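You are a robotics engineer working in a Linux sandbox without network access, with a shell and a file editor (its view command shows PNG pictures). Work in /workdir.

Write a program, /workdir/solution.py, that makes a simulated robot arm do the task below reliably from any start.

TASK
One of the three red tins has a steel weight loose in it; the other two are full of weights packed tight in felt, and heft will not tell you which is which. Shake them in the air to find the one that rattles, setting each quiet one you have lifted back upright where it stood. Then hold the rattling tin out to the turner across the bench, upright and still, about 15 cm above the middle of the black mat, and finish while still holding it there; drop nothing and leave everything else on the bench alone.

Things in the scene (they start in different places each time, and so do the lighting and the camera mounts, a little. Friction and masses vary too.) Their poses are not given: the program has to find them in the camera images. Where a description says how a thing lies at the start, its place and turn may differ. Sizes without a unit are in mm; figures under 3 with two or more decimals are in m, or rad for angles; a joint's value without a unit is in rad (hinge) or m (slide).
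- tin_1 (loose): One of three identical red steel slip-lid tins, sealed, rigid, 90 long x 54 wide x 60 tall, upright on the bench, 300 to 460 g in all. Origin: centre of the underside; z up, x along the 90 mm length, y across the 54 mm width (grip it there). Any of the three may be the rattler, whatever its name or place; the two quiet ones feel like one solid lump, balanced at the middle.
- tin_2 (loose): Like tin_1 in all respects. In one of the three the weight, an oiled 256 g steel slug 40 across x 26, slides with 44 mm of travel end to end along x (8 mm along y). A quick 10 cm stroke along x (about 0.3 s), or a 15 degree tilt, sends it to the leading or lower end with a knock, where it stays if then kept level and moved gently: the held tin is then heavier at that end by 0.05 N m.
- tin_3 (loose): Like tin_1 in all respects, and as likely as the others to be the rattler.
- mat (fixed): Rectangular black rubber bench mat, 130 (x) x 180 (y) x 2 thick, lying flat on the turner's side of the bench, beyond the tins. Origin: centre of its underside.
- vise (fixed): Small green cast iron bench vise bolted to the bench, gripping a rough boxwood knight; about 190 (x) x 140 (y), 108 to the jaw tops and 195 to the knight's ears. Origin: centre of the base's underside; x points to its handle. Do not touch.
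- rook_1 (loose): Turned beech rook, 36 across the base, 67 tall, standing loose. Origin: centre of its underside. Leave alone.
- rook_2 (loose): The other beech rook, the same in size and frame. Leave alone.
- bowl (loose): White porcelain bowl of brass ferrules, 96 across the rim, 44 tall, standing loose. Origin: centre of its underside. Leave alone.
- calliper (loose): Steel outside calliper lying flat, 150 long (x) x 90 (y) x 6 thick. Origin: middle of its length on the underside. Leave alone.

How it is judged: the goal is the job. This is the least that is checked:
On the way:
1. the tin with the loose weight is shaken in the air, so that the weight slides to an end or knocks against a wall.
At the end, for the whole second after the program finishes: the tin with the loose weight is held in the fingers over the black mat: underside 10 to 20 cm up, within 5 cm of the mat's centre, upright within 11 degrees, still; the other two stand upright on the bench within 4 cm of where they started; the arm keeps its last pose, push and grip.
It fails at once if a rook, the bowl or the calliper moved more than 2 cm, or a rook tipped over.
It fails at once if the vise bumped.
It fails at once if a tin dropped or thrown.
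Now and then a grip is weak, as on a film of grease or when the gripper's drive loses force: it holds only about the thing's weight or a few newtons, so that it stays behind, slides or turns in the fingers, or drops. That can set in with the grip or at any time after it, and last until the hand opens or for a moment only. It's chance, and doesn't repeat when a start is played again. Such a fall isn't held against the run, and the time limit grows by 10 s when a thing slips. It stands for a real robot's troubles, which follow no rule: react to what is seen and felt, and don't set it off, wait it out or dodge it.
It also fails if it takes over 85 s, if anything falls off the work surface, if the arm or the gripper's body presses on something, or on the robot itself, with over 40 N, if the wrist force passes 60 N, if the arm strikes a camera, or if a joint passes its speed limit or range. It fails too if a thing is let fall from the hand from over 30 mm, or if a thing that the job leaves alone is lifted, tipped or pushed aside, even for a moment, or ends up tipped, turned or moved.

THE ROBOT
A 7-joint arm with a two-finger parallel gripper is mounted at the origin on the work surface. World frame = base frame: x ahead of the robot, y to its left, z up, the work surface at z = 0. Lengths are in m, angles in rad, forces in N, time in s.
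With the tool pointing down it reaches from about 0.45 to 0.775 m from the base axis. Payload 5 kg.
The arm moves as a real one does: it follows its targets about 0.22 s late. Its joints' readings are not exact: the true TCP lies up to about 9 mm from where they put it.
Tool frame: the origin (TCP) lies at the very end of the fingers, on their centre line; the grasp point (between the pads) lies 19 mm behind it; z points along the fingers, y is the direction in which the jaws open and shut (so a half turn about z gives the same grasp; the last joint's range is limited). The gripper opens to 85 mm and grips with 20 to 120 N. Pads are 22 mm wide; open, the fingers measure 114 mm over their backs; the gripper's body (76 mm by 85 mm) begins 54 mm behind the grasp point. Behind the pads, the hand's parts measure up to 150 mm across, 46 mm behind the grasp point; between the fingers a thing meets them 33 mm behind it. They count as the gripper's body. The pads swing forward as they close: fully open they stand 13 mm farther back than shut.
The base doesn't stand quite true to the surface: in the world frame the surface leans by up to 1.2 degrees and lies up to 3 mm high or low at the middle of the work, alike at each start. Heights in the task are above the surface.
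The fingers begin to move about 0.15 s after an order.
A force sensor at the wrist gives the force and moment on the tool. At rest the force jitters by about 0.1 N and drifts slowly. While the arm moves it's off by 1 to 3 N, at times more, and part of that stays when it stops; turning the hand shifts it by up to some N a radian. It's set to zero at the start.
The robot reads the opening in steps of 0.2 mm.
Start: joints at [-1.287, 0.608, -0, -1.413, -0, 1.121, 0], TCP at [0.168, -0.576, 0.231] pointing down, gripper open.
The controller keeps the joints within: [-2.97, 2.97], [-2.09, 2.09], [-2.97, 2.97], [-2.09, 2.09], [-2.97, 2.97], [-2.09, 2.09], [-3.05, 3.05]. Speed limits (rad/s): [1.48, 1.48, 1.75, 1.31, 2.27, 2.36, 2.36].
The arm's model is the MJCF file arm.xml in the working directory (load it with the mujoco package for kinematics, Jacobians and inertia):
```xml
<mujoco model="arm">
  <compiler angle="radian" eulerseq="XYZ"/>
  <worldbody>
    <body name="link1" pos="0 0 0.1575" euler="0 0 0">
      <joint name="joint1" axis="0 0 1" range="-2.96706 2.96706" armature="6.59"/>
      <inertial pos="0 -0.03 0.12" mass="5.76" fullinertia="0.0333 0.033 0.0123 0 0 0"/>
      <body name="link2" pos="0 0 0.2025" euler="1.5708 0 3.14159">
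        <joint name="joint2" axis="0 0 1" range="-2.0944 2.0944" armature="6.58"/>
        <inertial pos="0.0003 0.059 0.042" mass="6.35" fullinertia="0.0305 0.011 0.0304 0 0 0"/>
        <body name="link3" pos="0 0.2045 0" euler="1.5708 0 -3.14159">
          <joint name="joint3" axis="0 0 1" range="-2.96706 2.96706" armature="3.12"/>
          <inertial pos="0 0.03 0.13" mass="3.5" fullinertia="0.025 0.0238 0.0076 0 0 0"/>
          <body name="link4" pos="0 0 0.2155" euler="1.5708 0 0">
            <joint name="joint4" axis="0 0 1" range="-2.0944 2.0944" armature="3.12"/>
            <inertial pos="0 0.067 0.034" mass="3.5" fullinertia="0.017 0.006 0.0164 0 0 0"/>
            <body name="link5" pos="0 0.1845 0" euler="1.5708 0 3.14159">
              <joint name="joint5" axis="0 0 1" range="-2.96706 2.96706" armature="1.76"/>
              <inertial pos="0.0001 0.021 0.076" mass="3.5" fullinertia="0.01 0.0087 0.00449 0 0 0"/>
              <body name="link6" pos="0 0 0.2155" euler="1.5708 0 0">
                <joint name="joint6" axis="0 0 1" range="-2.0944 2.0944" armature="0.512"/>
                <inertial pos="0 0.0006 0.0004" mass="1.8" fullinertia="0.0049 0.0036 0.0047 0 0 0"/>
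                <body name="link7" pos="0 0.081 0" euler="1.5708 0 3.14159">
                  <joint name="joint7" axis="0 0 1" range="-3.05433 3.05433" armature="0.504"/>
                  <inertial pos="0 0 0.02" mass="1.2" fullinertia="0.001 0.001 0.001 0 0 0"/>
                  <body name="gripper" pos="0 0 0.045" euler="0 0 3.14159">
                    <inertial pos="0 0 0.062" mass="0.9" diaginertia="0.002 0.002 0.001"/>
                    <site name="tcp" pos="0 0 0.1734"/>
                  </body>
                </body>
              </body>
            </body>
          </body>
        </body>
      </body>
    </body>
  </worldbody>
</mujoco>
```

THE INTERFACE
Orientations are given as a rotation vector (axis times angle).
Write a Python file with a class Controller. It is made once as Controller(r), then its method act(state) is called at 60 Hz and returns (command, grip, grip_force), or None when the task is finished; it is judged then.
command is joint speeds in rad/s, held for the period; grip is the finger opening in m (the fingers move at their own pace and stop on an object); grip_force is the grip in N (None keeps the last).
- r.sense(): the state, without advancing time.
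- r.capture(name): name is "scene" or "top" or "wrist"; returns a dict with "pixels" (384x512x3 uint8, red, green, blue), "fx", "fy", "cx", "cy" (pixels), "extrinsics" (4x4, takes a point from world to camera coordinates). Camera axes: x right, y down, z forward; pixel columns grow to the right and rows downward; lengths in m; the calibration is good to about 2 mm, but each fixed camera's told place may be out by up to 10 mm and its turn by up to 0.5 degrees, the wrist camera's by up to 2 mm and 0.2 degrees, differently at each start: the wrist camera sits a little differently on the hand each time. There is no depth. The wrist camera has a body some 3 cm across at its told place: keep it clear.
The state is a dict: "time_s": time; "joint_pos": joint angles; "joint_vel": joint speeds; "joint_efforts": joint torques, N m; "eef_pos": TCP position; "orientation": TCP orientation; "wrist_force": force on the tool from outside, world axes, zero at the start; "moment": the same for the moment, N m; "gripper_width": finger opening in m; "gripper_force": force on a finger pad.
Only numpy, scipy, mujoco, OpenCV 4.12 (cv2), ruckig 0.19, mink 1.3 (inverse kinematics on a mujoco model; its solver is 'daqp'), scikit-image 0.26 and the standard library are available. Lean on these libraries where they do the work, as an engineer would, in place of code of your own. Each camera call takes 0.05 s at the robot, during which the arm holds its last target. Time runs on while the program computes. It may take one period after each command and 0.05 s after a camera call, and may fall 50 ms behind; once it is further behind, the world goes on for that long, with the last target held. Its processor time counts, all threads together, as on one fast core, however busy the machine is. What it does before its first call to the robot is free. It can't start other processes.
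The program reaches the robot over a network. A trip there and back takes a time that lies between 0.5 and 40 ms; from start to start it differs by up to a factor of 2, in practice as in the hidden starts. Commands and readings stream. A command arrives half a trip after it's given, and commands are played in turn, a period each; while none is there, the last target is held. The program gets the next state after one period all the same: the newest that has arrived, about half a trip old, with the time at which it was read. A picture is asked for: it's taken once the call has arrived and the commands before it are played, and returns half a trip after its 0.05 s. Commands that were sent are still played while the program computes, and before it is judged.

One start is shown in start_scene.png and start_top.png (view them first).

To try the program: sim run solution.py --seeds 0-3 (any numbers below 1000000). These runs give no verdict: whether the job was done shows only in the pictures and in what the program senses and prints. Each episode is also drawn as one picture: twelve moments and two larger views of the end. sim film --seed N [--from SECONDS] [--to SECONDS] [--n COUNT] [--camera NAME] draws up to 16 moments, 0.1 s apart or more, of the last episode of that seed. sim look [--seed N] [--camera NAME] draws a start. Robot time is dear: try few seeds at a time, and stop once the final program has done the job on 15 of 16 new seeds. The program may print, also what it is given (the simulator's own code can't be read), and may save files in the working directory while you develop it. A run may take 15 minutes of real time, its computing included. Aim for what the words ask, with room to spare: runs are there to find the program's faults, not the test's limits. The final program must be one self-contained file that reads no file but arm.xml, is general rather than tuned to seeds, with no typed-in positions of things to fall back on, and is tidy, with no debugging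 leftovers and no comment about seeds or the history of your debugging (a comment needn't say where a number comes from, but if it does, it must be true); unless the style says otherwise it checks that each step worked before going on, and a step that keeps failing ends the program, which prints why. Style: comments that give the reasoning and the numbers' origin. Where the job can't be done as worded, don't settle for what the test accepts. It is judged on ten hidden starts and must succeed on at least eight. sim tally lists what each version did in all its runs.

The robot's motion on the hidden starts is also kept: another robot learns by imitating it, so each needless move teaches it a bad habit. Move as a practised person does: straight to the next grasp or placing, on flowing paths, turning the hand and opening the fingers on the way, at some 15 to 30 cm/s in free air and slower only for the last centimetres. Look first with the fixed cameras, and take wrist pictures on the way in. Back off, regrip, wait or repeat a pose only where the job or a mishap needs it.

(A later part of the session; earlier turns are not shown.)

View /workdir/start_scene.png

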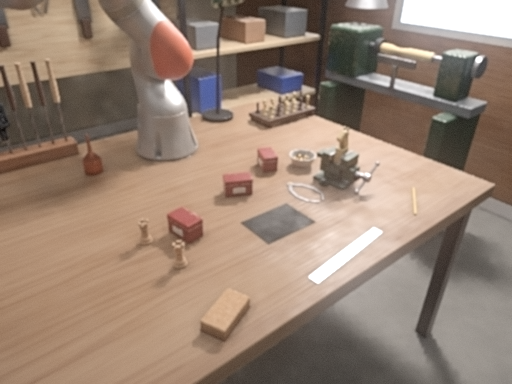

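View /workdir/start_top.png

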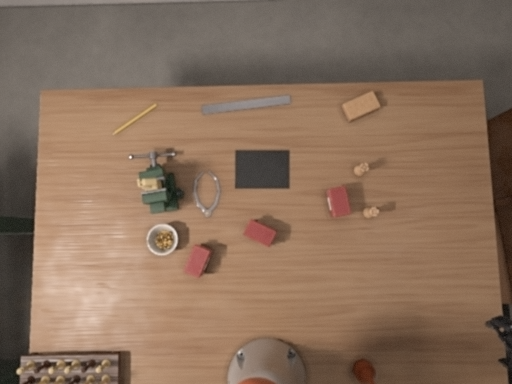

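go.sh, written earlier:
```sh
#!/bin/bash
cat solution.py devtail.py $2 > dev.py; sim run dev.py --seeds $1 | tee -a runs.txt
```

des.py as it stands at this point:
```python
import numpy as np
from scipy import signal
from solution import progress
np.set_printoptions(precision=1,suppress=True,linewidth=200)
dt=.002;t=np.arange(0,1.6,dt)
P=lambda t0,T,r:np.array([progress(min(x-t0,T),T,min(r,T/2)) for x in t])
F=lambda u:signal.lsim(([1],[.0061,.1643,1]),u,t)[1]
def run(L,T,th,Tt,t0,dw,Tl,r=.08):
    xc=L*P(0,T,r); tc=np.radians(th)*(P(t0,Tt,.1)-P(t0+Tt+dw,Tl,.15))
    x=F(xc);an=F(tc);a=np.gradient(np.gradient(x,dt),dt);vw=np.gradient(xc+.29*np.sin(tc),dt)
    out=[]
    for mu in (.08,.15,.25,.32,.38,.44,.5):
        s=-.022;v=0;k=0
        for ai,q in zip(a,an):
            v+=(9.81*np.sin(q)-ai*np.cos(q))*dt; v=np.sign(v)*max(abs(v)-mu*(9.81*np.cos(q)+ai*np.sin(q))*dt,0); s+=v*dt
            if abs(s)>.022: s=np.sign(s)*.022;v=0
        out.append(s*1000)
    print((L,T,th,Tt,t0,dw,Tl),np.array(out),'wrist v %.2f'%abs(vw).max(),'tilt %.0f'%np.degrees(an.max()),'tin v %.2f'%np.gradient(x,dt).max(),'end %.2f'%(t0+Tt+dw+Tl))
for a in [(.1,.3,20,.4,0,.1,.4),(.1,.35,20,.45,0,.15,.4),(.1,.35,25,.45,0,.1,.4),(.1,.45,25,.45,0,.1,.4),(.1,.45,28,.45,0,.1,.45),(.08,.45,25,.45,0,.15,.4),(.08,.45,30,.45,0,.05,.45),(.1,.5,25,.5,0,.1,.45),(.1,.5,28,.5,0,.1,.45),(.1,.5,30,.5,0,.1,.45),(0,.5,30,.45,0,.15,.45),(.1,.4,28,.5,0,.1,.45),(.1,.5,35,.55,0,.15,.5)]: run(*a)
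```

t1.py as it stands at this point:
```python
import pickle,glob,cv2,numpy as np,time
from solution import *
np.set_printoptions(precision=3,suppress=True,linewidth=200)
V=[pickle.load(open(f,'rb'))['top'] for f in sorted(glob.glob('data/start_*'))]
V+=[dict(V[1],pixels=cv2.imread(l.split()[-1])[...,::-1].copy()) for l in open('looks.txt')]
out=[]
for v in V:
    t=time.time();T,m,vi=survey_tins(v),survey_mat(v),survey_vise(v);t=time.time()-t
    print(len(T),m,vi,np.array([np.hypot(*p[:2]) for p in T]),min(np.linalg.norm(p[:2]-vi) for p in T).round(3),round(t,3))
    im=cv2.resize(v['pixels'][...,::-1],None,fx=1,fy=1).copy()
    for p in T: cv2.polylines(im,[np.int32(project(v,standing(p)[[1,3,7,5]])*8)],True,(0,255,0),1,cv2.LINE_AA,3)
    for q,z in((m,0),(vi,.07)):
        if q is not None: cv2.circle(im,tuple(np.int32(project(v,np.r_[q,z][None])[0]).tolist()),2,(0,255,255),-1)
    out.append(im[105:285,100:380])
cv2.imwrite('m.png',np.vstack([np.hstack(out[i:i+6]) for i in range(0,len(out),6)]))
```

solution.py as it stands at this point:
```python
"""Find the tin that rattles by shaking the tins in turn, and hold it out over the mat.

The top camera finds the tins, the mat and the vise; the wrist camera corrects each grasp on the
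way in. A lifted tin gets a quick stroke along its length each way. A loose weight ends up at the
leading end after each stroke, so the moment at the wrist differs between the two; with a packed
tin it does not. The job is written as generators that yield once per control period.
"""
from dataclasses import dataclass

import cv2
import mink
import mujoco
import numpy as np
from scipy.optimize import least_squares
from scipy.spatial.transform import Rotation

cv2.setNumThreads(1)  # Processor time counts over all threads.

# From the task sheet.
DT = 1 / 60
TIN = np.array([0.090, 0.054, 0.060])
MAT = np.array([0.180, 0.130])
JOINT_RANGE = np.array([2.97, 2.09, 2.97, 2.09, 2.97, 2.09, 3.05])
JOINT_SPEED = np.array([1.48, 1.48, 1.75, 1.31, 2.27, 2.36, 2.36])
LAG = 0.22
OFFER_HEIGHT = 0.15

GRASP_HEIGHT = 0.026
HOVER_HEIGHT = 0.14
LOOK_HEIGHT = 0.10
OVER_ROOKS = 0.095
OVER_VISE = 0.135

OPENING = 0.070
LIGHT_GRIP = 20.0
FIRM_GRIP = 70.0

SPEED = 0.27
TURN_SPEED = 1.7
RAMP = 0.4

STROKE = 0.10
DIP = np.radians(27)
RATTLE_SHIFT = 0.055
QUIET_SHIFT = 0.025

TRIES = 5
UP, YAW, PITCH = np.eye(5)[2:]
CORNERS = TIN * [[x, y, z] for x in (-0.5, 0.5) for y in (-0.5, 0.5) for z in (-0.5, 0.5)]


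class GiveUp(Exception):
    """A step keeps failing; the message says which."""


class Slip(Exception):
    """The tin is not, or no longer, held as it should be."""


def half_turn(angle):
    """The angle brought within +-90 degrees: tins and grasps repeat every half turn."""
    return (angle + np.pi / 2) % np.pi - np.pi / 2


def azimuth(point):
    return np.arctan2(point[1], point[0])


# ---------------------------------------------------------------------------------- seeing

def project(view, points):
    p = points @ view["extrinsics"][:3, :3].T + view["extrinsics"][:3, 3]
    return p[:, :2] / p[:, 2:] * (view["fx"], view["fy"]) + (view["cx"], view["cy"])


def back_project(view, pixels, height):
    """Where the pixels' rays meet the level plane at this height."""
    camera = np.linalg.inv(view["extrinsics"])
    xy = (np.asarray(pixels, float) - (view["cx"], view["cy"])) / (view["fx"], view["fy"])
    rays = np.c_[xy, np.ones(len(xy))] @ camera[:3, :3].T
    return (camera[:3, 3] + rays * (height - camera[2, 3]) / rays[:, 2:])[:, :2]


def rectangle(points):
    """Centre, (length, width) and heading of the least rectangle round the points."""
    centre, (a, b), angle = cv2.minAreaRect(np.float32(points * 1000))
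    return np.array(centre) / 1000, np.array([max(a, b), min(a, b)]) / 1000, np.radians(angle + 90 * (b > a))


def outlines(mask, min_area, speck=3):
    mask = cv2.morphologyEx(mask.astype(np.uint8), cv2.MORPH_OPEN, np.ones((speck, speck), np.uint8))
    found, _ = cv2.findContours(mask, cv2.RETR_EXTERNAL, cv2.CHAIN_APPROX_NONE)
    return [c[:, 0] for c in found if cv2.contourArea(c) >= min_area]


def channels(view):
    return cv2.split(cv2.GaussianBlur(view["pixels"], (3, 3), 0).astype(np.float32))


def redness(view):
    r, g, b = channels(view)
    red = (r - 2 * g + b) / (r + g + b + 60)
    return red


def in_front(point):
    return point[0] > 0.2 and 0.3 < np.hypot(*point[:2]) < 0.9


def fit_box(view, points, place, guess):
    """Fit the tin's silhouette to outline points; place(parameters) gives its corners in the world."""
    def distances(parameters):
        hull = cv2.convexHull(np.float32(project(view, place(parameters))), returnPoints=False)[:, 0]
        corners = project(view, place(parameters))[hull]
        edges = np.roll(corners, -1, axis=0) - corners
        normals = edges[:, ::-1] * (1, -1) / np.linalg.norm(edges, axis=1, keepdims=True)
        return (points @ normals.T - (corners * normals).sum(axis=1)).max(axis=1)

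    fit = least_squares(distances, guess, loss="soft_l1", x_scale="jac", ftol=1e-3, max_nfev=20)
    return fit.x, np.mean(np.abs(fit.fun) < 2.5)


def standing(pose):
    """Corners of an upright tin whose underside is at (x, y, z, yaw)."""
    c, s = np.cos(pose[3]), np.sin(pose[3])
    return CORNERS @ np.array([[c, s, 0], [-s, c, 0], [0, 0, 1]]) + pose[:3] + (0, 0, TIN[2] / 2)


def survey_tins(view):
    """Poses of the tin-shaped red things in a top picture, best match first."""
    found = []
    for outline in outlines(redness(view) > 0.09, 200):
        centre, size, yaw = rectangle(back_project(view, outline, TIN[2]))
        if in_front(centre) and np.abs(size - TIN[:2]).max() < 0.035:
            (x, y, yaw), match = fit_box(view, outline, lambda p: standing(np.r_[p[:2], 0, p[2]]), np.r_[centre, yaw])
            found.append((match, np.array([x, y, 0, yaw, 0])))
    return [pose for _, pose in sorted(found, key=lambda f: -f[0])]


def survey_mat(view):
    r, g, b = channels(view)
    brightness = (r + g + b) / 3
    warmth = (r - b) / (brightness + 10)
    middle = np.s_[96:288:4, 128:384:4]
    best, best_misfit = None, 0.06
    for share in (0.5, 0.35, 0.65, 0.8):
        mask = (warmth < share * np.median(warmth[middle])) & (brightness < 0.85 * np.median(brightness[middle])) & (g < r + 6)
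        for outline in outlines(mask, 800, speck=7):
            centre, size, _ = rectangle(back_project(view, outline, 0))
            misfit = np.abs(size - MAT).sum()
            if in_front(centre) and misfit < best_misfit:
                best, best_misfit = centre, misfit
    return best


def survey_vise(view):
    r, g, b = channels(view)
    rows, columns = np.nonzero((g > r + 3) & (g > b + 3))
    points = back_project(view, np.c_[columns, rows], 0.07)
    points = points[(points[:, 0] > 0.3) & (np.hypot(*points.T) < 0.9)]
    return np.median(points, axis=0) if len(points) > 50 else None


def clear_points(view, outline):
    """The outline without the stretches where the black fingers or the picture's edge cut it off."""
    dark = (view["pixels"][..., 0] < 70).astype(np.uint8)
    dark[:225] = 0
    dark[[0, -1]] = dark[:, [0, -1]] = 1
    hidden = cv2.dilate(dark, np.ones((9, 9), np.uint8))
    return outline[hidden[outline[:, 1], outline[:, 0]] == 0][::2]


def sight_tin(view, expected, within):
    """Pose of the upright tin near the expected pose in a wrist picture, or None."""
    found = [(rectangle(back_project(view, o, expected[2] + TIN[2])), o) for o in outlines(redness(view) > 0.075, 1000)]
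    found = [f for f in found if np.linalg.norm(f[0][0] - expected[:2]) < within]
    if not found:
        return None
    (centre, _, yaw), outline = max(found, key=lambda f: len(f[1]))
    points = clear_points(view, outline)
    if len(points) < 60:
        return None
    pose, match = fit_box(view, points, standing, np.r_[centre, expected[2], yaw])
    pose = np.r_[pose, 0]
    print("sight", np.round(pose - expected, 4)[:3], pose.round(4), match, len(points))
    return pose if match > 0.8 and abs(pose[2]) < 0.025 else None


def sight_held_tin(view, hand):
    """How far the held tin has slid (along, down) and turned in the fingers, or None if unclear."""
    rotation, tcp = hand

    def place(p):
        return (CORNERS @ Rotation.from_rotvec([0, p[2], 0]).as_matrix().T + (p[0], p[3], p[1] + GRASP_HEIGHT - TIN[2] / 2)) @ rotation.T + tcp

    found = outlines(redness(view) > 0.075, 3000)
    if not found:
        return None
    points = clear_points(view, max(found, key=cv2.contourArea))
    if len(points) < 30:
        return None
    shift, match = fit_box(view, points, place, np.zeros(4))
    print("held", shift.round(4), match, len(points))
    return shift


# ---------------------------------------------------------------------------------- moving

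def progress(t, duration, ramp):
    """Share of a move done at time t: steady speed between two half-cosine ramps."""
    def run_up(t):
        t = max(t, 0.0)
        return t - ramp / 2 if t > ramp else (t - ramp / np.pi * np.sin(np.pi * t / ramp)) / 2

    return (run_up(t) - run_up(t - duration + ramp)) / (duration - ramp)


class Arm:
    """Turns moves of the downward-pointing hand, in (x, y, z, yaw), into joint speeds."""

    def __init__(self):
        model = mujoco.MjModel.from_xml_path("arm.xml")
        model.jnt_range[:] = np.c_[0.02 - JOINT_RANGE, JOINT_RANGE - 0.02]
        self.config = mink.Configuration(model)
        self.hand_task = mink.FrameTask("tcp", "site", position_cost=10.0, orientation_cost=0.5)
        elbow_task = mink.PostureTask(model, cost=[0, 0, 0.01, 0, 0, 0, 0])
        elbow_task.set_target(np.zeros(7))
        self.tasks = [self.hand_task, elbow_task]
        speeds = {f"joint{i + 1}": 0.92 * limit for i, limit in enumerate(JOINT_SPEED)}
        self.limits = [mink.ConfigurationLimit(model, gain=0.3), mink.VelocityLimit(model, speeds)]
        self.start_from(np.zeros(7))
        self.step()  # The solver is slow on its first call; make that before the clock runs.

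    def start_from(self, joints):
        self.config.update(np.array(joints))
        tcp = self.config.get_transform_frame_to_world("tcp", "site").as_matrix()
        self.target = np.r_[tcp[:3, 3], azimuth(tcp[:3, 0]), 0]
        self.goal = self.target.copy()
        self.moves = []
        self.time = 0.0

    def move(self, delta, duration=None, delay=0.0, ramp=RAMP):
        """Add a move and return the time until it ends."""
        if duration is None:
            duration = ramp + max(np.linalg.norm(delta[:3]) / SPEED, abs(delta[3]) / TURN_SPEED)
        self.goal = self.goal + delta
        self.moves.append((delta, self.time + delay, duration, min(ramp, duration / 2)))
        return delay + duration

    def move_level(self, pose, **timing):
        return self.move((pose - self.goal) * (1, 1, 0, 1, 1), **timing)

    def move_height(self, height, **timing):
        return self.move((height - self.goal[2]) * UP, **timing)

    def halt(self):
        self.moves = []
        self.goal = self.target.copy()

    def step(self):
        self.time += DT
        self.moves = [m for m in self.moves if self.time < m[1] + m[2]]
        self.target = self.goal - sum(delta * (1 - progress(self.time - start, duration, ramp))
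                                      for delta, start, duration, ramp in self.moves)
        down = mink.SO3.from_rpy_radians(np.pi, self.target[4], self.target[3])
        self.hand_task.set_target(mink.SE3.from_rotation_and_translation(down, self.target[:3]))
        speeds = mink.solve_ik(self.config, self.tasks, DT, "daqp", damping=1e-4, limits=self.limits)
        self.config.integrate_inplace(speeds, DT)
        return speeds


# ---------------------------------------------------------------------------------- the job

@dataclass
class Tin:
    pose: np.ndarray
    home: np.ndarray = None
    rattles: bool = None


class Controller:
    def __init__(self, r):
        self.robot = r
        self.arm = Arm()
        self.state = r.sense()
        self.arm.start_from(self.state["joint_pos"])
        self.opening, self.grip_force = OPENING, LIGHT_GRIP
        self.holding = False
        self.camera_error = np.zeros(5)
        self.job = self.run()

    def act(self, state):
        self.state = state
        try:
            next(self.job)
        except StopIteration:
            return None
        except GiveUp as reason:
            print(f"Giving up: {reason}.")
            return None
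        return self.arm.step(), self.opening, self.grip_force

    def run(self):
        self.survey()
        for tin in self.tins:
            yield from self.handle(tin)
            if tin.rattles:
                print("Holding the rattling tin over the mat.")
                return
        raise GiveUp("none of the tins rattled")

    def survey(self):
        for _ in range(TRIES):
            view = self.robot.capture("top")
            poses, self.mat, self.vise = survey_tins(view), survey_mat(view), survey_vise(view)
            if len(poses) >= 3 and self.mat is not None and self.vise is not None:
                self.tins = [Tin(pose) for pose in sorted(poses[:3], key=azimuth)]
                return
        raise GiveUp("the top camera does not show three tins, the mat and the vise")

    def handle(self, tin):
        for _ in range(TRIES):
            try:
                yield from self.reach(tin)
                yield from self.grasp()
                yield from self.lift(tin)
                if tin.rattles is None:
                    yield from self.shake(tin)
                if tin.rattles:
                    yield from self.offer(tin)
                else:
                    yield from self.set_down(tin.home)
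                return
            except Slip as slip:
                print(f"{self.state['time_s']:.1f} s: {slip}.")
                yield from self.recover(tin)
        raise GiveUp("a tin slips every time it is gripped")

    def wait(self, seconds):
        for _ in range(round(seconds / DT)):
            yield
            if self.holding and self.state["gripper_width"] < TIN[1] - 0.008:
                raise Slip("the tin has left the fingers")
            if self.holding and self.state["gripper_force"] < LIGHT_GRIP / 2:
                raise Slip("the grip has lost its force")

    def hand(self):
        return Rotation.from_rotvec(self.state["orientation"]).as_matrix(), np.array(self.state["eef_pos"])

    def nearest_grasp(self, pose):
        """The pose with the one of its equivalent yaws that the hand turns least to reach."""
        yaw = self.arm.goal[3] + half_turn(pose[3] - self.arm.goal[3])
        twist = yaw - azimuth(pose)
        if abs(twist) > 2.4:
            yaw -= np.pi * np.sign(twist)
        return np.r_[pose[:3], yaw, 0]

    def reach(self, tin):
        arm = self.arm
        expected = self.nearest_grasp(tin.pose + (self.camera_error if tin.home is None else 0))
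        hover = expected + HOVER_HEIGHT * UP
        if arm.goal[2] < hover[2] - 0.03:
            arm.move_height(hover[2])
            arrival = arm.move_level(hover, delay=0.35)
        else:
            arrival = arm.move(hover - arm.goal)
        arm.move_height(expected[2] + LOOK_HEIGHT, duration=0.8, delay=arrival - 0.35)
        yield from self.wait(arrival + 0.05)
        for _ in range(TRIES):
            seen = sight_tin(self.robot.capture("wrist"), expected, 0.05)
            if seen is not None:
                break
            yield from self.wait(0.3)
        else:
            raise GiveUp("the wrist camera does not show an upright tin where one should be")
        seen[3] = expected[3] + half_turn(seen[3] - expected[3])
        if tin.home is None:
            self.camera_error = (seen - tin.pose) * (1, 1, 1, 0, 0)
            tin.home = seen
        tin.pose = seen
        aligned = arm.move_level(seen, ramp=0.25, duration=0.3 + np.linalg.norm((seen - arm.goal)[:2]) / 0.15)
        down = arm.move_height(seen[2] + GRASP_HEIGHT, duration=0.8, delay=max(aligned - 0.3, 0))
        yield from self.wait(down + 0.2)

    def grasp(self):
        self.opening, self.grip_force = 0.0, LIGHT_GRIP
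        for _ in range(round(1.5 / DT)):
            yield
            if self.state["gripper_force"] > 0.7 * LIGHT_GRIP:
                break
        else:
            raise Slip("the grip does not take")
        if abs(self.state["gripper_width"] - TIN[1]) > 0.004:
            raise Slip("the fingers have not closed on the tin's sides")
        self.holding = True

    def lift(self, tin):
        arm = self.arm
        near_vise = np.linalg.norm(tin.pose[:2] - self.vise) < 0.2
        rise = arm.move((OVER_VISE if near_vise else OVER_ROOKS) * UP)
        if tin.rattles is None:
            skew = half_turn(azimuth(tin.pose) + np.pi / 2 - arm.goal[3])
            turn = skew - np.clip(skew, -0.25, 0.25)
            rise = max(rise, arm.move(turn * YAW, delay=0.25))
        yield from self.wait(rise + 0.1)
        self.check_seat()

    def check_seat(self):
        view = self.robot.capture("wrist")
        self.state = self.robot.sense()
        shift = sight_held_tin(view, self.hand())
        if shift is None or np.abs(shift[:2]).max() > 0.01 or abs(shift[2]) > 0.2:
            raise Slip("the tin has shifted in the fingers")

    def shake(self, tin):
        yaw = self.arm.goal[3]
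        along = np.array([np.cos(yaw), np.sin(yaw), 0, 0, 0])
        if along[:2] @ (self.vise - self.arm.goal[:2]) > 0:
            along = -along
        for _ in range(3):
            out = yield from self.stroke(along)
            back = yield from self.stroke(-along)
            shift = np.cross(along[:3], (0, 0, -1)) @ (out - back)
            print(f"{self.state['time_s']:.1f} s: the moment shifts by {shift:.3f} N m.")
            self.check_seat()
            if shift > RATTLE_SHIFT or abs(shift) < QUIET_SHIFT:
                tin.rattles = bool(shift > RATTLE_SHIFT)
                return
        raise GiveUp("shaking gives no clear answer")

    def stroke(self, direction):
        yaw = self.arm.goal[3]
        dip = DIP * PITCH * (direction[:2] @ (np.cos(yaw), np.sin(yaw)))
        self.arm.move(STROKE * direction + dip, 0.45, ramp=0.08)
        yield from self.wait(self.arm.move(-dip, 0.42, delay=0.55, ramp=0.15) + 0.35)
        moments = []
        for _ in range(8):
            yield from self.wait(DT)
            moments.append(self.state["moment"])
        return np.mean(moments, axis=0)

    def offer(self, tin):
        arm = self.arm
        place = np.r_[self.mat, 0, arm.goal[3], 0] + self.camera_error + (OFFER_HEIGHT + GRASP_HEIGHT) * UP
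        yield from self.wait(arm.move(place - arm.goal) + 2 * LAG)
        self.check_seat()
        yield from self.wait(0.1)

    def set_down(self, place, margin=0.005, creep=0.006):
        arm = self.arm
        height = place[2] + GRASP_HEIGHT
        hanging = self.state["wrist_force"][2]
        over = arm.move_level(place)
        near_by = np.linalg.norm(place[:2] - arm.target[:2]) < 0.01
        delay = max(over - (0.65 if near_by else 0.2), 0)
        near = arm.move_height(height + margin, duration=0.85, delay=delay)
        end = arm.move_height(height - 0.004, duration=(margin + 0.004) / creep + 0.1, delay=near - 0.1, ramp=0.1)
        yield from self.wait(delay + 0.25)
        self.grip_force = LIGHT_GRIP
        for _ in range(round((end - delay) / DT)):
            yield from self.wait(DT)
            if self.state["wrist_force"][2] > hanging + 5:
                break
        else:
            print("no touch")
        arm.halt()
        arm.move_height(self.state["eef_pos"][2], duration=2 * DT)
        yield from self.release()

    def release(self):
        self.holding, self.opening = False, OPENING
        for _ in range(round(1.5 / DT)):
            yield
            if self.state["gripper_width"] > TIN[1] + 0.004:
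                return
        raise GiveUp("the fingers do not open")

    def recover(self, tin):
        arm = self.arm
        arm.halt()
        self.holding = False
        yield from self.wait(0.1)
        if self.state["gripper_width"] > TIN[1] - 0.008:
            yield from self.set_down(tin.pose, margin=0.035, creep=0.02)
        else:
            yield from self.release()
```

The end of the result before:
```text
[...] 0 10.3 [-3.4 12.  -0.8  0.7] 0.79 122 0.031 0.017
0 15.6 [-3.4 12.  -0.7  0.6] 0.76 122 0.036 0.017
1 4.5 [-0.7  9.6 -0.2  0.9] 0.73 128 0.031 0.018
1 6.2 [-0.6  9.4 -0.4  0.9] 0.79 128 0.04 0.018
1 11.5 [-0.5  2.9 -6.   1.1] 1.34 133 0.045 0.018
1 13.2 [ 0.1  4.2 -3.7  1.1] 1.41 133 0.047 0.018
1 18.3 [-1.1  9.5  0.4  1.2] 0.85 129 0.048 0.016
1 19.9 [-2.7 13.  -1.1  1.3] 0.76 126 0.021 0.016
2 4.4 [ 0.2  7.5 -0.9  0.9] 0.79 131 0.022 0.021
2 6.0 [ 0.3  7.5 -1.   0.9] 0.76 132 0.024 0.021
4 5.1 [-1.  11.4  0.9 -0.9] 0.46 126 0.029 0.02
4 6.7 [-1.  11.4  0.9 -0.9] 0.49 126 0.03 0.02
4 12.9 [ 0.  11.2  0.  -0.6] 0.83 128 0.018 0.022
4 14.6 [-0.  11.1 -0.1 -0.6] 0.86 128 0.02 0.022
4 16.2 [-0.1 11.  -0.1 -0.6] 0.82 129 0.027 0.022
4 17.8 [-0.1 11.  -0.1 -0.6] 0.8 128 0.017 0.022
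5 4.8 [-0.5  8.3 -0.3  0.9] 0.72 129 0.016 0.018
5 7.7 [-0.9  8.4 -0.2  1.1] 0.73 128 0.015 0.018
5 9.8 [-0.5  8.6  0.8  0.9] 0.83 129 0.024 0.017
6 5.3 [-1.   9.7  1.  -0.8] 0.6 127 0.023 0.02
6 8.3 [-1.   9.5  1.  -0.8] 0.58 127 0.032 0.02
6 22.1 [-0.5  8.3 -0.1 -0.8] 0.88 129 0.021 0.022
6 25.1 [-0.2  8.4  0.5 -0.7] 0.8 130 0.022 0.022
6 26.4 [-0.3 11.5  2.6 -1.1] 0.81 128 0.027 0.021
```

```bash
cd /workdir; cat >> z2.py <<'E'
ims=[]
for i in (4,6,7,8,23,25):
    k,v,pts,t,m=D[i];r=least_squares(lambda p:res(v,pts,p,d),np.zeros(4),x_scale='jac',loss='soft_l1',f_scale=.5,ftol=1e-3)
    im=cv2.resize(v['pixels'][140:250,220:390,::-1],None,fx=4,fy=4,interpolation=cv2.INTER_CUBIC)
    for p,e in zip(pts,r.fun): cv2.circle(im,tuple(np.int32((p-(220,140)+.5)*4).tolist()),2,(0,255,0) if abs(e)<1 else (255,0,0) if e>0 else (0,255,255),-1)
    ims.append(im)
cv2.imwrite('m.png',np.vstack([np.hstack(ims[i:i+2]) for i in (0,2,4)]))
E
python z2.py >/dev/null
```

View /workdir/m.png

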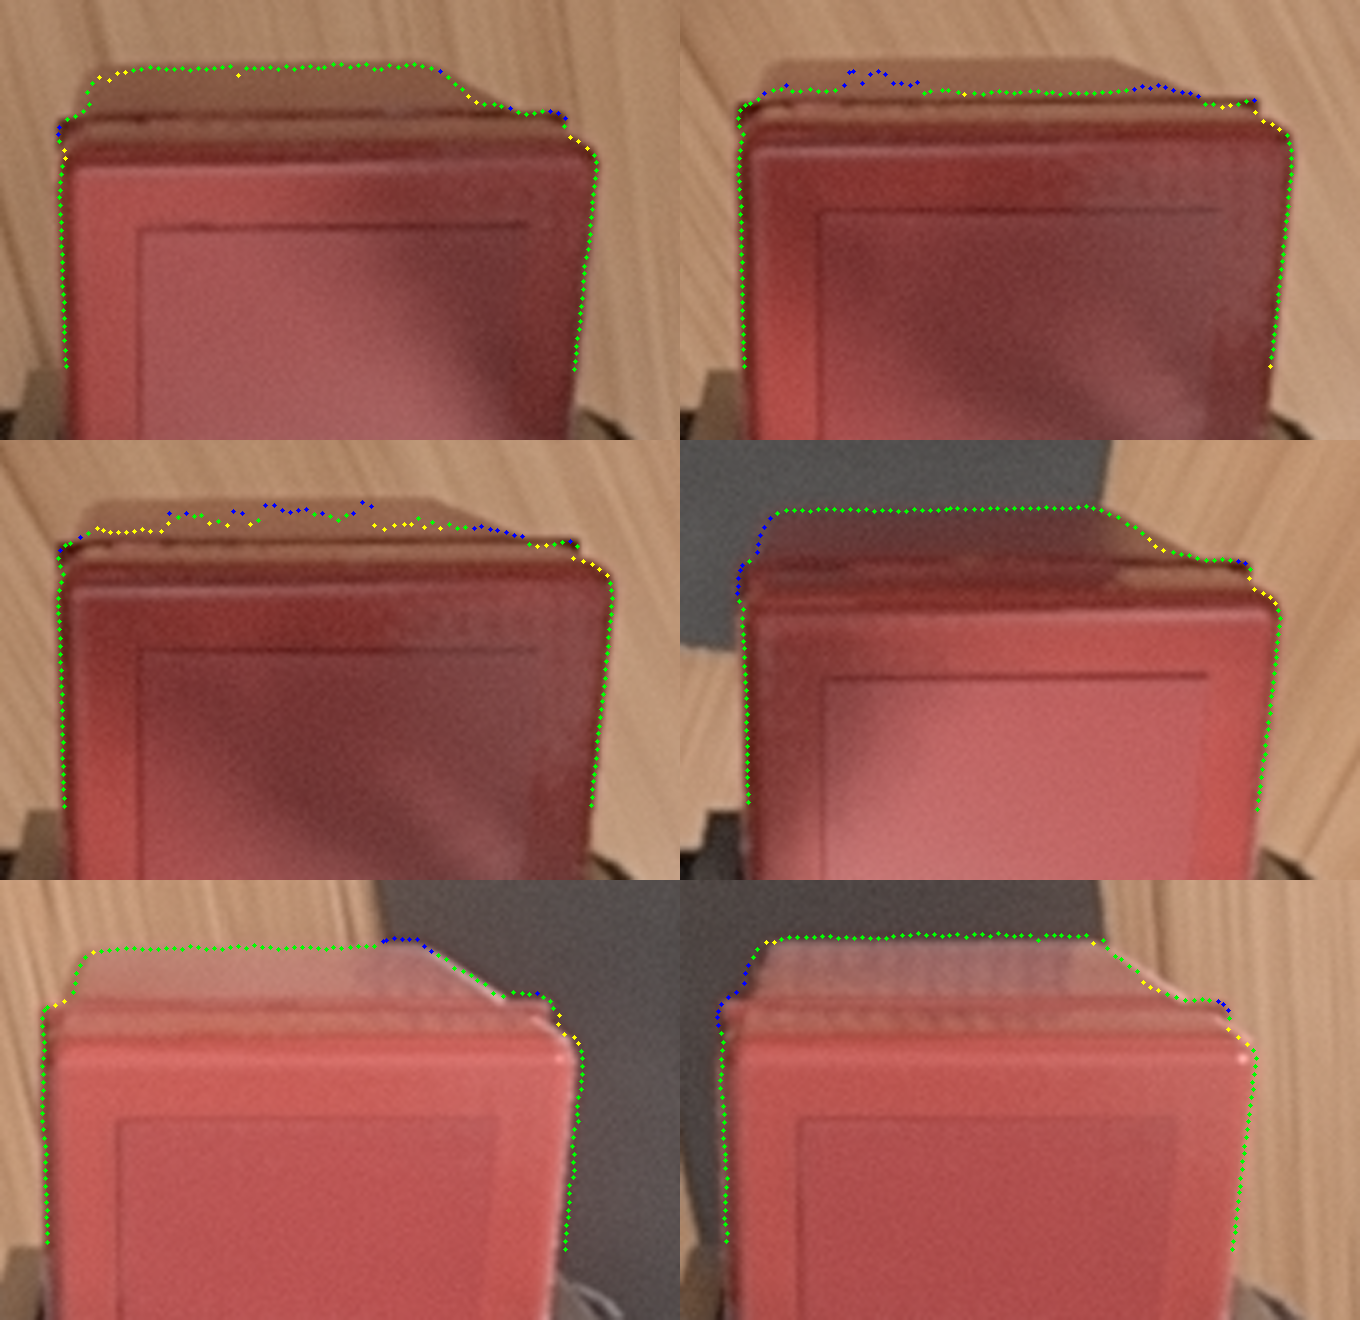

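```bash
cd /workdir; python - <<'E'
s=open('des.py').read()
s=s.replace("xc=L*P(0,T,r);","xc=L*(P(0,Tt,.1)-P(Tt+dw,Tl,.15));")
s=s[:s.index("for a in [")]+"for a in [(.06,0,27,.42,0,.08,.42),(.06,0,26,.4,0,.1,.4),(.06,0,28,.42,0,.08,.45),(.05,0,27,.4,0,.1,.42),(.08,0,25,.42,0,.08,.45),(.06,0,35,.52,0,.1,.52)]: run(*a)\n"
open('des.py','w').write(s)
E
python des.py
python - <<'E'
s=open('/workdir/solution.py').read()
a=s.index("def outlines("); b=s.index("# ---------------------------------------------------------------------------------- moving")
seeing='''def outlines(mask, min_area, speck=3):
    mask = cv2.morphologyEx(mask.astype(np.uint8), cv2.MORPH_OPEN, np.ones((speck, speck), np.uint8))
    found, _ = cv2.findContours(mask, cv2.RETR_EXTERNAL, cv2.CHAIN_APPROX_NONE)
    return [c[:, 0] for c in found if cv2.contourArea(c) >= min_area]


def channels(view):
    return cv2.split(cv2.GaussianBlur(view["pixels"], (3, 3), 0).astype(np.float32))


def red_outlines(view, contrast, min_area):
    """Sub-pixel outlines of the things that are redder than the bench by the given contrast."""
    r, g, b = channels(view)
    red = (r - 2 * g + b) / (r + g + b + 60)
    steps = np.arange(-4, 3.5, 0.5)
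    found = []
    for outline in outlines(red > np.median(red[::6, ::6]) + contrast, min_area):
        tangent = np.roll(outline, -3, axis=0) - np.roll(outline, 3, axis=0)
        normal = tangent[:, ::-1] * (-1, 1) / np.maximum(np.linalg.norm(tangent, axis=1, keepdims=True), 1)
        across = np.float32(outline[:, None] + normal[:, None] * steps[:, None])
        fall = np.maximum(-np.diff(cv2.remap(red, across, None, cv2.INTER_LINEAR), axis=1), 1e-6) ** 2
        found.append(outline + normal * (fall @ (steps[:-1] + 0.25) / fall.sum(axis=1))[:, None])
    return found


def unhidden(points, opening):
    """The wrist picture's points that lie neither on the fingers nor on the picture's edge."""
    column, row = points.T
    between = (np.abs(column - 290) < 1900 * (opening / 2 - 0.027) + 50) & (row < 290) & (opening > 0.06)
    return points[((row < FINGERTIP_ROW) | between) & (row > 4) & (np.abs(column - 255.5) < 251)][::2]


def in_front(point):
    return point[0] > 0.2 and 0.3 < np.hypot(*point[:2]) < 0.9


def fit_tin(view, points, place, guess):
    """Fit the tin's silhouette to outline points; place(parameters) gives (rotation, centre)."""
    def distance(corners):
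        hull = corners[cv2.convexHull(np.float32(corners), returnPoints=False)[:, 0]]
        edges = np.roll(hull, -1, axis=0) - hull
        normals = edges[:, ::-1] * (1, -1) / np.linalg.norm(edges, axis=1, keepdims=True)
        return (points @ normals.T - (hull * normals).sum(axis=1)).max(axis=1)

    def misfit(parameters):
        rotation, centre = place(parameters)
        return np.minimum(*(distance(project(view, box @ rotation.T + centre)) for box in (LID, BODY)))

    fit = least_squares(misfit, guess, loss="soft_l1", f_scale=0.7, x_scale="jac", ftol=2e-3, max_nfev=15)
    return fit.x, np.mean(np.abs(fit.fun) < 2)


def standing(pose):
    """(Rotation, centre) of an upright tin whose underside is at (x, y, z, yaw)."""
    return turn_about("z", pose[3]), pose[:3] + (0, 0, TIN[2] / 2)


def survey_tins(view):
    """Poses of the tin-shaped red things in a top picture, best match first."""
    found = []
    for outline in red_outlines(view, 0.07, 150):
        centre, size, yaw = rectangle(back_project(view, outline, TIN[2]))
        if in_front(centre) and np.abs(size - TIN[:2]).max() < 0.035:
            (x, y, yaw), match = fit_tin(view, outline, lambda p: standing(np.r_[p[:2], 0, p[2]]), np.r_[centre, yaw])
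            found.append((match, np.array([x, y, 0, yaw, 0])))
    return [pose for _, pose in sorted(found, key=lambda f: -f[0])]


def survey_mat(view):
    r, g, b = channels(view)
    brightness = (r + g + b) / 3
    warmth = (r - b) / (brightness + 10)
    dark = brightness < 0.85 * np.median(brightness[BENCH])
    best, best_misfit = None, 0.06
    for share in (0.35, 0.5, 0.65, 0.8):
        for outline in outlines(dark & (g < r + 6) & (warmth < share * np.median(warmth[BENCH])), 800, speck=7):
            centre, size, _ = rectangle(back_project(view, outline, 0))
            misfit = np.abs(size - MAT).sum()
            if in_front(centre) and misfit < best_misfit:
                best, best_misfit = centre, misfit
    return best


def survey_vise(view):
    r, g, b = channels(view)
    green = (g + 5) / (r + 5)
    found = [back_project(view, o, 0.07) for o in outlines((green > 1.33 * np.median(green[BENCH])) & (g > b), 10)]
    found = [points for points in found if in_front(points.mean(axis=0))]
    return np.median(np.vstack(found), axis=0) if found else None


def sight_tin(view, expected, opening):
    """Pose of the upright tin near the expected pose in a wrist picture, or None."""
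    for outline in sorted(red_outlines(view, 0.06, 1000), key=len, reverse=True):
        centre, _, yaw = rectangle(back_project(view, outline, expected[2] + TIN[2]))
        points = unhidden(outline, opening)
        if np.linalg.norm(centre - expected[:2]) < 0.05 and len(points) > 50:
            pose, match = fit_tin(view, points, standing, np.r_[centre, expected[2], yaw])
            print("sight", np.round(pose - expected[:4], 4)[:3], pose.round(4), round(match, 2), len(points))
            if match > 0.8 and abs(pose[2]) < 0.025:
                return np.r_[pose, 0]
    return None


def held_outline(view):
    """The visible part of the outline of the tin between the fingers, or None."""
    for outline in sorted(red_outlines(view, 0.035, 1500), key=len, reverse=True):
        points = unhidden(outline, TIN[1])
        if cv2.pointPolygonTest(np.float32(outline), (300, 260), True) > -20 and len(points) > 30:
            return points
    return None


'''
s=s[:a]+seeing+s[b:]
def rep(a,b):
    global s
    assert a in s,a
    s=s.replace(a,b)
rep("CORNERS = TIN * [[x, y, z] for x in (-0.5, 0.5) for y in (-0.5, 0.5) for z in (-0.5, 0.5)]",
"""CUBE = np.array([[x, y, z] for x in (-0.5, 0.5) for y in (-0.5, 0.5) for z in (-0.5, 0.5)])
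LID = CUBE * (0.090, 0.054, 0.018) + (0, 0, 0.021)
BODY = CUBE * (0.088, 0.051, 0.058) - (0, 0, 0.001)
FINGERTIP_ROW = 230
BENCH = np.s_[96:288:4, 128:384:4]""")
rep("def azimuth(",'''def turn_about(axis, angle):
    return cv2.Rodrigues(angle * np.eye(3)["xyz".index(axis)])[0]


def azimuth(''')
rep("STROKE = 0.10\nDIP = np.radians(27)","STROKE = 0.06\nDIPS = np.radians([27, 35])")
rep("QUIET_SHIFT = 0.025","QUIET_SHIFT = 0.02\nCREEP = 0.008")
rep("FIRM_GRIP = 70.0","FIRM_GRIP = 45.0")
rep("OVER_VISE = 0.135","OVER_VISE = 0.145")
rep("        self.config = mink","        model.jnt_range[3, 1] = -0.3\n        self.config = mink")
rep("self.start_from(np.zeros(7))","self.start_from(model.jnt_range.mean(axis=1))")
a=s.index("@dataclass")
s=s[:a]+'''@dataclass
class Tin:
    pose: np.ndarray
    home: np.ndarray = None
    rattles: bool = None


class Controller:
    def __init__(self, r):
        self.robot = r
        self.arm = Arm()
        self.state = r.sense()
        self.arm.start_from(self.state["joint_pos"])
        self.opening, self.grip_force = OPENING, LIGHT_GRIP
        self.holding = False
        self.camera_error = np.zeros(5)
        self.job = self.run()

    def act(self, state):
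        self.state = state
        try:
            next(self.job)
        except StopIteration:
            return None
        except GiveUp as reason:
            print(f"Giving up: {reason}.")
            return None
        return self.arm.step(), self.opening, self.grip_force

    def run(self):
        self.survey()
        for dip in DIPS:
            for tin in self.tins:
                tin.rattles = None
                yield from self.handle(tin, dip)
                if tin.rattles:
                    self.say("holding the rattling tin over the mat")
                    return
            self.tins.reverse()
        raise GiveUp("none of the tins rattles")

    def say(self, text):
        print(f"{self.state['time_s']:.1f} s: {text}.")

    def survey(self):
        for _ in range(TRIES):
            view = self.robot.capture("top")
            poses, self.mat, self.vise = survey_tins(view), survey_mat(view), survey_vise(view)
            if len(poses) >= 3 and self.mat is not None and self.vise is not None:
                self.tins = [Tin(pose) for pose in sorted(poses[:3], key=azimuth)]
                return
        raise GiveUp("the top camera does not show three tins, the mat and the vise")

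    def handle(self, tin, dip):
        for _ in range(TRIES):
            try:
                yield from self.reach(tin)
                yield from self.grasp(tin)
                yield from self.lift(tin)
                if tin.rattles is None:
                    yield from self.shake(tin, dip)
                if tin.rattles:
                    yield from self.offer()
                else:
                    yield from self.put_back(tin)
                return
            except Slip as slip:
                self.say(slip)
                yield from self.recover(tin)
                if tin.rattles is False and np.linalg.norm((tin.pose - tin.home)[:2]) < 0.015:
                    return
        raise GiveUp("a tin slips every time it is gripped")

    def gripping(self):
        return self.state["gripper_width"] > TIN[1] - 0.006

    def wait(self, seconds):
        for _ in range(round(seconds / DT)):
            yield
            if self.holding and not self.gripping():
                raise Slip("the tin has left the fingers")
            if self.holding and self.state["gripper_force"] < LIGHT_GRIP / 2:
                raise Slip("the grip has lost its force")

    def nearest_grasp(self, pose):
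        """The pose with the one of its equivalent yaws that the hand turns least to reach."""
        yaw = self.arm.goal[3] + half_turn(pose[3] - self.arm.goal[3])
        twist = yaw - azimuth(pose)
        if abs(twist) > 2.4:
            yaw -= np.pi * np.sign(twist)
        return np.r_[pose[:3], yaw, 0]

    def travel(self, goal):
        arm = self.arm
        if arm.goal[2] > goal[2] - 0.04:
            return arm.move(goal - arm.goal)
        return max(arm.move_height(goal[2]), arm.move_level(goal, delay=0.35))

    def reach(self, tin):
        arm = self.arm
        expected = self.nearest_grasp(tin.pose + (self.camera_error if tin.home is None else 0))
        arrival = self.travel(expected + HOVER_HEIGHT * UP)
        arm.move_height(expected[2] + LOOK_HEIGHT, duration=0.8, delay=arrival - 0.35)
        yield from self.wait(arrival + 0.05)
        for _ in range(TRIES):
            seen = sight_tin(self.robot.capture("wrist"), expected, self.opening)
            if seen is not None:
                break
            yield from self.wait(0.3)
        else:
            raise GiveUp("the wrist camera does not show an upright tin where one should be")
        seen[3] = expected[3] + half_turn(seen[3] - expected[3])
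        if tin.home is None:
            self.camera_error = (seen - tin.pose) * (1, 1, 1, 0, 0)
            tin.home = seen
        tin.pose = seen
        aligned = arm.move_level(seen, ramp=0.25, duration=0.3 + np.linalg.norm((seen - arm.goal)[:2]) / 0.15)
        down = arm.move_height(seen[2] + GRASP_HEIGHT, duration=0.8, delay=max(aligned - 0.3, 0))
        yield from self.wait(down + 0.2)

    def grasp(self, tin):
        self.opening, self.grip_force = 0.0, LIGHT_GRIP
        self.seat = None
        for _ in range(round(1.0 / DT)):
            yield
            if self.state["gripper_force"] > 0.7 * LIGHT_GRIP:
                break
        else:
            raise Slip("the grip does not take")
        if abs(self.state["gripper_width"] - TIN[1]) > 0.004:
            raise Slip("the fingers have not closed on the tin's sides")
        view = self.robot.capture("wrist")
        hand = np.eye(4)
        hand[:3, :3], hand[:3, 3] = Rotation.from_rotvec(self.state["orientation"]).as_matrix(), self.state["eef_pos"]
        self.camera_on_hand = view["extrinsics"] @ hand
        points = held_outline(view)
        if points is None:
            raise Slip("no tin is seen between the fingers")
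        yaw = azimuth(hand[:3, 0])
        place, match = fit_tin(view, points, lambda p: standing(np.r_[p, yaw]), tin.pose[:3])
        print("seat", (1000 * (place - tin.pose[:3])).round(1), round(match, 2))
        rotation, centre = standing(np.r_[place, yaw])
        self.seat = hand[:3, :3].T @ rotation, hand[:3, :3].T @ (centre - hand[:3, 3])
        self.holding = True

    def measure_seat(self):
        """(Slide along the tin, movement of its front end up or down, turn, sag of its lowest corner)."""
        view = dict(self.robot.capture("wrist"), extrinsics=self.camera_on_hand)
        points = held_outline(view)
        if points is None:
            return None
        rotation, centre = self.seat

        def place(p):
            return turn_about("y", p[3]) @ rotation, centre + p[:3]

        shift, match = fit_tin(view, points, place, np.zeros(4))
        before, after = (CUBE * TIN @ r.T + c for r, c in (self.seat, place(shift)))
        front = (after - before)[-1]
        sag = after[:, 2].max() - before[:, 2].max()
        print("held", (shift * (1000, 1000, 1000, 57.3)).round(1), (1000 * front).round(1), round(1000 * sag, 1), round(match, 2), len(points))
        return (abs(front[0]), abs(front[2]), abs(shift[3]), sag) if match > 0.6 else None

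    def check_seat(self):
        shift = self.measure_seat()
        if shift is None or max(shift[:2]) > 0.006 or shift[2] > np.radians(8):
            raise Slip("the tin has shifted in the fingers")
        self.sag = shift[1]

    def lift(self, tin):
        arm = self.arm
        from_vise = tin.pose[:2] - self.vise
        gap = np.linalg.norm(from_vise)
        done = arm.move((OVER_VISE if gap < 0.24 else OVER_ROOKS) * UP)
        if tin.rattles is None:
            spot = tin.pose[:2] + from_vise / gap * max(0.2 - gap, 0)
            spot *= np.clip(np.hypot(*spot), 0.45, 0.68) / np.hypot(*spot)
            skew = half_turn(azimuth(spot) + np.pi / 2 - arm.goal[3])
            yaw = arm.goal[3] + skew - np.clip(skew, -0.25, 0.25)
            done = max(done, arm.move((yaw - arm.goal[3]) * YAW, delay=0.25), arm.move_level(np.r_[spot, 0, yaw, 0], delay=0.45))
        yield from self.wait(0.3)
        self.grip_force = FIRM_GRIP
        yield from self.wait(done - 0.3)
        self.check_seat()

    def shake(self, tin, dip):
        for dip in (dip, DIPS[-1], DIPS[-1]):
            shift = (yield from self.flick(-1, dip)) - (yield from self.flick(1, dip))
            self.check_seat()
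            self.say(f"shaking shifts the moment by {shift:.3f} N m")
            if shift > RATTLE_SHIFT or -RATTLE_SHIFT < shift < QUIET_SHIFT:
                tin.rattles = bool(shift > RATTLE_SHIFT)
                return
        raise GiveUp("shaking gives no clear answer")

    def flick(self, side, dip):
        yaw = self.arm.goal[3]
        stroke = side * np.r_[STROKE * np.cos(yaw), STROKE * np.sin(yaw), 0, 0, dip]
        duration = 0.9 * dip
        self.arm.move(stroke, duration, ramp=0.1)
        yield from self.wait(self.arm.move(-stroke, duration, delay=duration + 0.08, ramp=0.15) + 0.35)
        moments = []
        for _ in range(8):
            yield from self.wait(DT)
            moments.append(self.state["moment"])
        return np.mean(moments, axis=0) @ (np.sin(yaw), -np.cos(yaw), 0)

    def offer(self):
        arm = self.arm
        place = np.r_[self.mat, 0, arm.goal[3], 0] + self.camera_error + (OFFER_HEIGHT + GRASP_HEIGHT) * UP
        yield from self.wait(arm.move(place - arm.goal) + 2 * LAG)
        self.check_seat()
        yield from self.wait(0.1)

    def put_back(self, tin):
        tin.pose = self.nearest_grasp(tin.home) if tin.pose is not tin.home else tin.home
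        touched = yield from self.lower(tin.pose, 0.003 + 1.5 * self.sag)
        height = self.state["eef_pos"][2] - tin.pose[2] - GRASP_HEIGHT
        print("touch", touched, round(1000 * height, 1))
        yield from self.release()
        if not touched or height > 0.01:
            raise Slip("the tin did not meet the bench where it should")

    def lower(self, place, margin):
        arm = self.arm
        height = place[2] + GRASP_HEIGHT
        start = min(height + margin, arm.goal[2])
        far = np.linalg.norm(place[:2] - arm.goal[:2]) > 0.008
        delay = max(arm.move_level(place) - (0.3 if far else 0.65), 0)
        near = arm.move_height(start, duration=0.8, delay=delay)
        end = arm.move_height(height - 0.004, duration=(start - height + 0.004) / CREEP + 0.1, delay=near + 0.1, ramp=0.1)
        for _ in range(round((end + LAG) / DT)):
            yield from self.wait(DT)
            if not self.gripping():
                break
            if self.state["wrist_force"][2] > 2.5:
                arm.halt()
                arm.move_height(self.state["eef_pos"][2] + 0.0003, duration=DT)
                return True
        arm.halt()
        return False

    def release(self):
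        self.holding, self.opening = False, OPENING
        for _ in range(round(1.5 / DT)):
            yield
            if self.state["gripper_width"] > TIN[1] + 0.004:
                return
        raise GiveUp("the fingers do not open")

    def recover(self, tin):
        arm = self.arm
        arm.halt()
        was_holding, self.holding = self.holding, False
        if was_holding and self.gripping():
            yield from self.wait(0.1)
            shift = self.measure_seat()
            yield from self.lower(tin.pose, 0.05 if shift is None else 0.006 + 1.3 * max(shift[3], 0))
        yield from self.release()
        yield from self.find_again(tin)

    def find_again(self, tin):
        arm = self.arm
        others = [t.pose[:2] for t in self.tins if t is not tin]
        yield from self.wait(self.travel(np.r_[arm.goal[:2], tin.pose[2] + 0.17, arm.goal[3], 0]) + 0.1)
        view = self.robot.capture("wrist")
        for outline in sorted(red_outlines(view, 0.06, 500), key=len, reverse=True):
            centre, size, yaw = rectangle(back_project(view, outline, tin.pose[2] + 0.05))
            if min(np.linalg.norm(centre - other) for other in others) > 0.05:
                print("again", centre, size)
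                tin.pose = np.r_[centre, tin.pose[2], yaw, 0]
                return
        raise GiveUp("a tin that slipped is nowhere to be seen")
'''
open('/workdir/solution.py','w').write(s)
E
cd /workdir; sed -i 's/standing(p)\[\[1,3,7,5\]\]/(CUBE*TIN@standing(p)[0].T+standing(p)[1])[[1,3,7,5]]/' t1.py; python t1.py | awk '{print $1,$2,$3,$4,$5,$6,$7,$NF}' | column -c 200; ./go.sh 2-5
```

```text
(0.06, 0, 27, 0.42, 0, 0.08, 0.42) [22.  22.  22.  22.  22.  22.  -2.8] wrist v 0.72 tilt 25 tin v 0.16 end 0.92
(0.06, 0, 26, 0.4, 0, 0.1, 0.4) [22.  22.  22.  22.  22.  22.  -8.8] wrist v 0.76 tilt 24 tin v 0.17 end 0.90
(0.06, 0, 28, 0.42, 0, 0.08, 0.45) [22.  22.  22.  22.  22.  22.   6.2] wrist v 0.67 tilt 26 tin v 0.16 end 0.95
(0.05, 0, 27, 0.4, 0, 0.1, 0.42) [22.  22.  22.  22.  22.  22.  -9.6] wrist v 0.69 tilt 25 tin v 0.14 end 0.92
(0.08, 0, 25, 0.42, 0, 0.08, 0.45) [22. 22. 22. 22. 22. 22. -6.] wrist v 0.69 tilt 23 tin v 0.22 end 0.95
(0.06, 0, 35, 0.52, 0, 0.1, 0.52) [22. 22. 22. 22. 22. 22. 22.] wrist v 0.64 tilt 33 tin v 0.14 end 1.14
seed 2: ran (10.63 s)
  peaks (forces smoothed over 0.04 s; joint_speed as a share of its limit): {'wrist_N': 11.18, 'joint_speed': 0.82}
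  printed:
    LOG data/run_226831756_229.pkl
    sight [-0.0025  0.0026 -0.0097] [ 0.5216 -0.2298 -0.0097  0.8362] 0.98 166
    seat [-1.9 -1.   3.4] 0.96
    held [-0.5  0.1  0.2 -0.4] [-0.2  0.1  0.6] 0.5 0.95 133
    held [-0.1  0.2  0.4  0.2] [-0.2  0.2  0.2] 0.6 0.97 133
    7.5 s: shaking shifts the moment by 0.124 N m.
    held [-0.   0.1  0.3  0.3] [-0.2  0.1  0.1] 0.6 0.9 135
    9.3 s: holding the rattling tin over the mat.
seed 3: ran (18.67 s)
  peaks (forces smoothed over 0.04 s; joint_speed as a share of its limit): {'wrist_N': 31.2, 'joint_speed': 0.9}
  printed:
    LOG data/run_226831756_219.pkl
    sight [ 0.0039  0.005  -0.009 ] [ 0.3923 -0.2315 -0.009   1.7964] 0.99 164
    seat [-0.3 -0.5  1.9] 0.96
    held [-0.9 -0.1  0.5  0.2] [-1.1 -0.1  0.3] 0.6 0.95 128
    held [-0.8 -0.1  0.5  0.4] [-1.1 -0.1  0.1] 0.8 0.95 128
    7.3 s: shaking shifts the moment by 0.010 N m.
    touch True 0.6
    sight [0.0005 0.0028 0.0021] [ 0.4794 -0.1161 -0.0069  1.0791] 0.96 174
    seat [-1.2 -0.3  1.2] 0.9
    held [-0.8  0.  -1.1 -3.1] [0.8 0.  1.3] 1.3 0.88 131
    held [-0.1 -0.2 -1.3 -2.8] [ 1.3 -0.2  0.9] 0.8 0.92 133
    15.6 s: shaking shifts the moment by 0.126 N m.
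    held [ 0.8 -0.4  0.4  1.1] [ 0.2 -0.4 -0.4] 1.3 0.84 134
    17.4 s: holding the rattling tin over the mat.
seed 4: ran (11.19 s)
  peaks (forces smoothed over 0.04 s; joint_speed as a share of its limit): {'wrist_N': 16.38, 'joint_speed': 0.87}
  printed:
    LOG data/run_226832508_203.pkl
    sight [ 0.0113 -0.0038 -0.0091] [ 0.4555 -0.0894 -0.0091  2.5974] 0.99 171
    seat [ 1.  -0.6  3.1] 0.97
    held [-2.1  0.5 -0.9 -3.8] [-0.2  0.5  2.1] 2.0 0.79 129
    held [-2.2  0.4 -0.5 -3.3] [-0.5  0.4  2.1] 2.0 0.68 133
    8.2 s: shaking shifts the moment by 0.119 N m.
    held [-0.9  0.3  2.3  2.1] [-2.   0.3  0.6] 3.9 0.95 130
    9.9 s: holding the rattling tin over the mat.
seed 5: ran (32.29 s)
  peaks (forces smoothed over 0.04 s; joint_speed as a share of its limit): {'wrist_N': 19.89, 'joint_speed': 0.92}
  printed:
    LOG data/run_226832564_94.pkl
    sight [ 0.0086 -0.0037 -0.009 ] [ 0.4445 -0.1876 -0.009   1.3711] 0.99 164
    seat [-0.7  0.2  1.3] 0.98
    held [-0.5  0.   0.1  0.5] [-0.8  0.  -0.3] 0.4 0.98 127
    held [-0.8  0.  -0.4  0.9] [-1.3  0.  -1.1] 0.4 0.99 127
    7.5 s: shaking shifts the moment by -0.060 N m.
    held [-0.7 -0.  -0.3  0.9] [-1.2 -0.  -1. ] 0.5 0.99 127
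    10.8 s: shaking shifts the moment by 0.003 N m.
    touch True 0.3
    sight [-0.002   0.0014  0.0045] [ 0.5701 -0.1006 -0.0045  1.5552] 0.97 174
    seat [-0.7  0.2 -0.4] 0.98
    held [-0.5 -0.2  0.3  0.1] [-0.6 -0.2  0.2] 0.3 0.98 128
    held [-0.6 -0.2  0.2 -0. ] [-0.5 -0.2  0.2] 0.2 0.99 127
    19.3 s: shaking shifts the moment by 0.019 N m.
    touch True 0.6
    sight [-0.0009  0.0032 -0.002 ] [ 0.3767  0.1987 -0.0066  1.0551] 1.0 174
    seat [2.  2.2 2.5] 0.93
    held [-0.5  0.3  1.3  1. ] [-1.   0.3  0.5] 2.1 0.94 135
    held [-0.2  0.2  1.3  1.5] [-1.   0.2  0.1] 2.5 0.96 136
    28.8 s: shaking shifts the moment by 0.112 N m.
    held [-0.1 -0.1  2.   3.6] [-2.1 -0.1 -0.8] 4.8 0.95 137
    31.0 s: holding the rattling tin over the mat.
seed 2 drawn, picture: /workdir/pics/film_24_2.png
seed 3 drawn, picture: /workdir/pics/film_24_3.png
seed 4 drawn, picture: /workdir/pics/film_24_4.png
seed 5 drawn, picture: /workdir/pics/film_24_5.png
4 run
bash: column: command not found
Traceback (most recent call last):
  File "/workdir/t1.py", line 9, in <module>
    print(len(T),m,vi,np.array([np.hypot(*p[:2]) for p in T]),min(np.linalg.norm(p[:2]-vi) for p in T).round(3),round(t,3))
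                                                              ~~~^^^^^^^^^^^^^^^^^^^^^^^^^^^^^^^^^^^^^
  File "/workdir/t1.py", line 9, in <genexpr>
    print(len(T),m,vi,np.array([np.hypot(*p[:2]) for p in T]),min(np.linalg.norm(p[:2]-vi) for p in T).round(3),round(t,3))
                                                                                 ~~~~~^~~
TypeError: unsupported operand type(s) for -: 'float' and 'NoneType'
```

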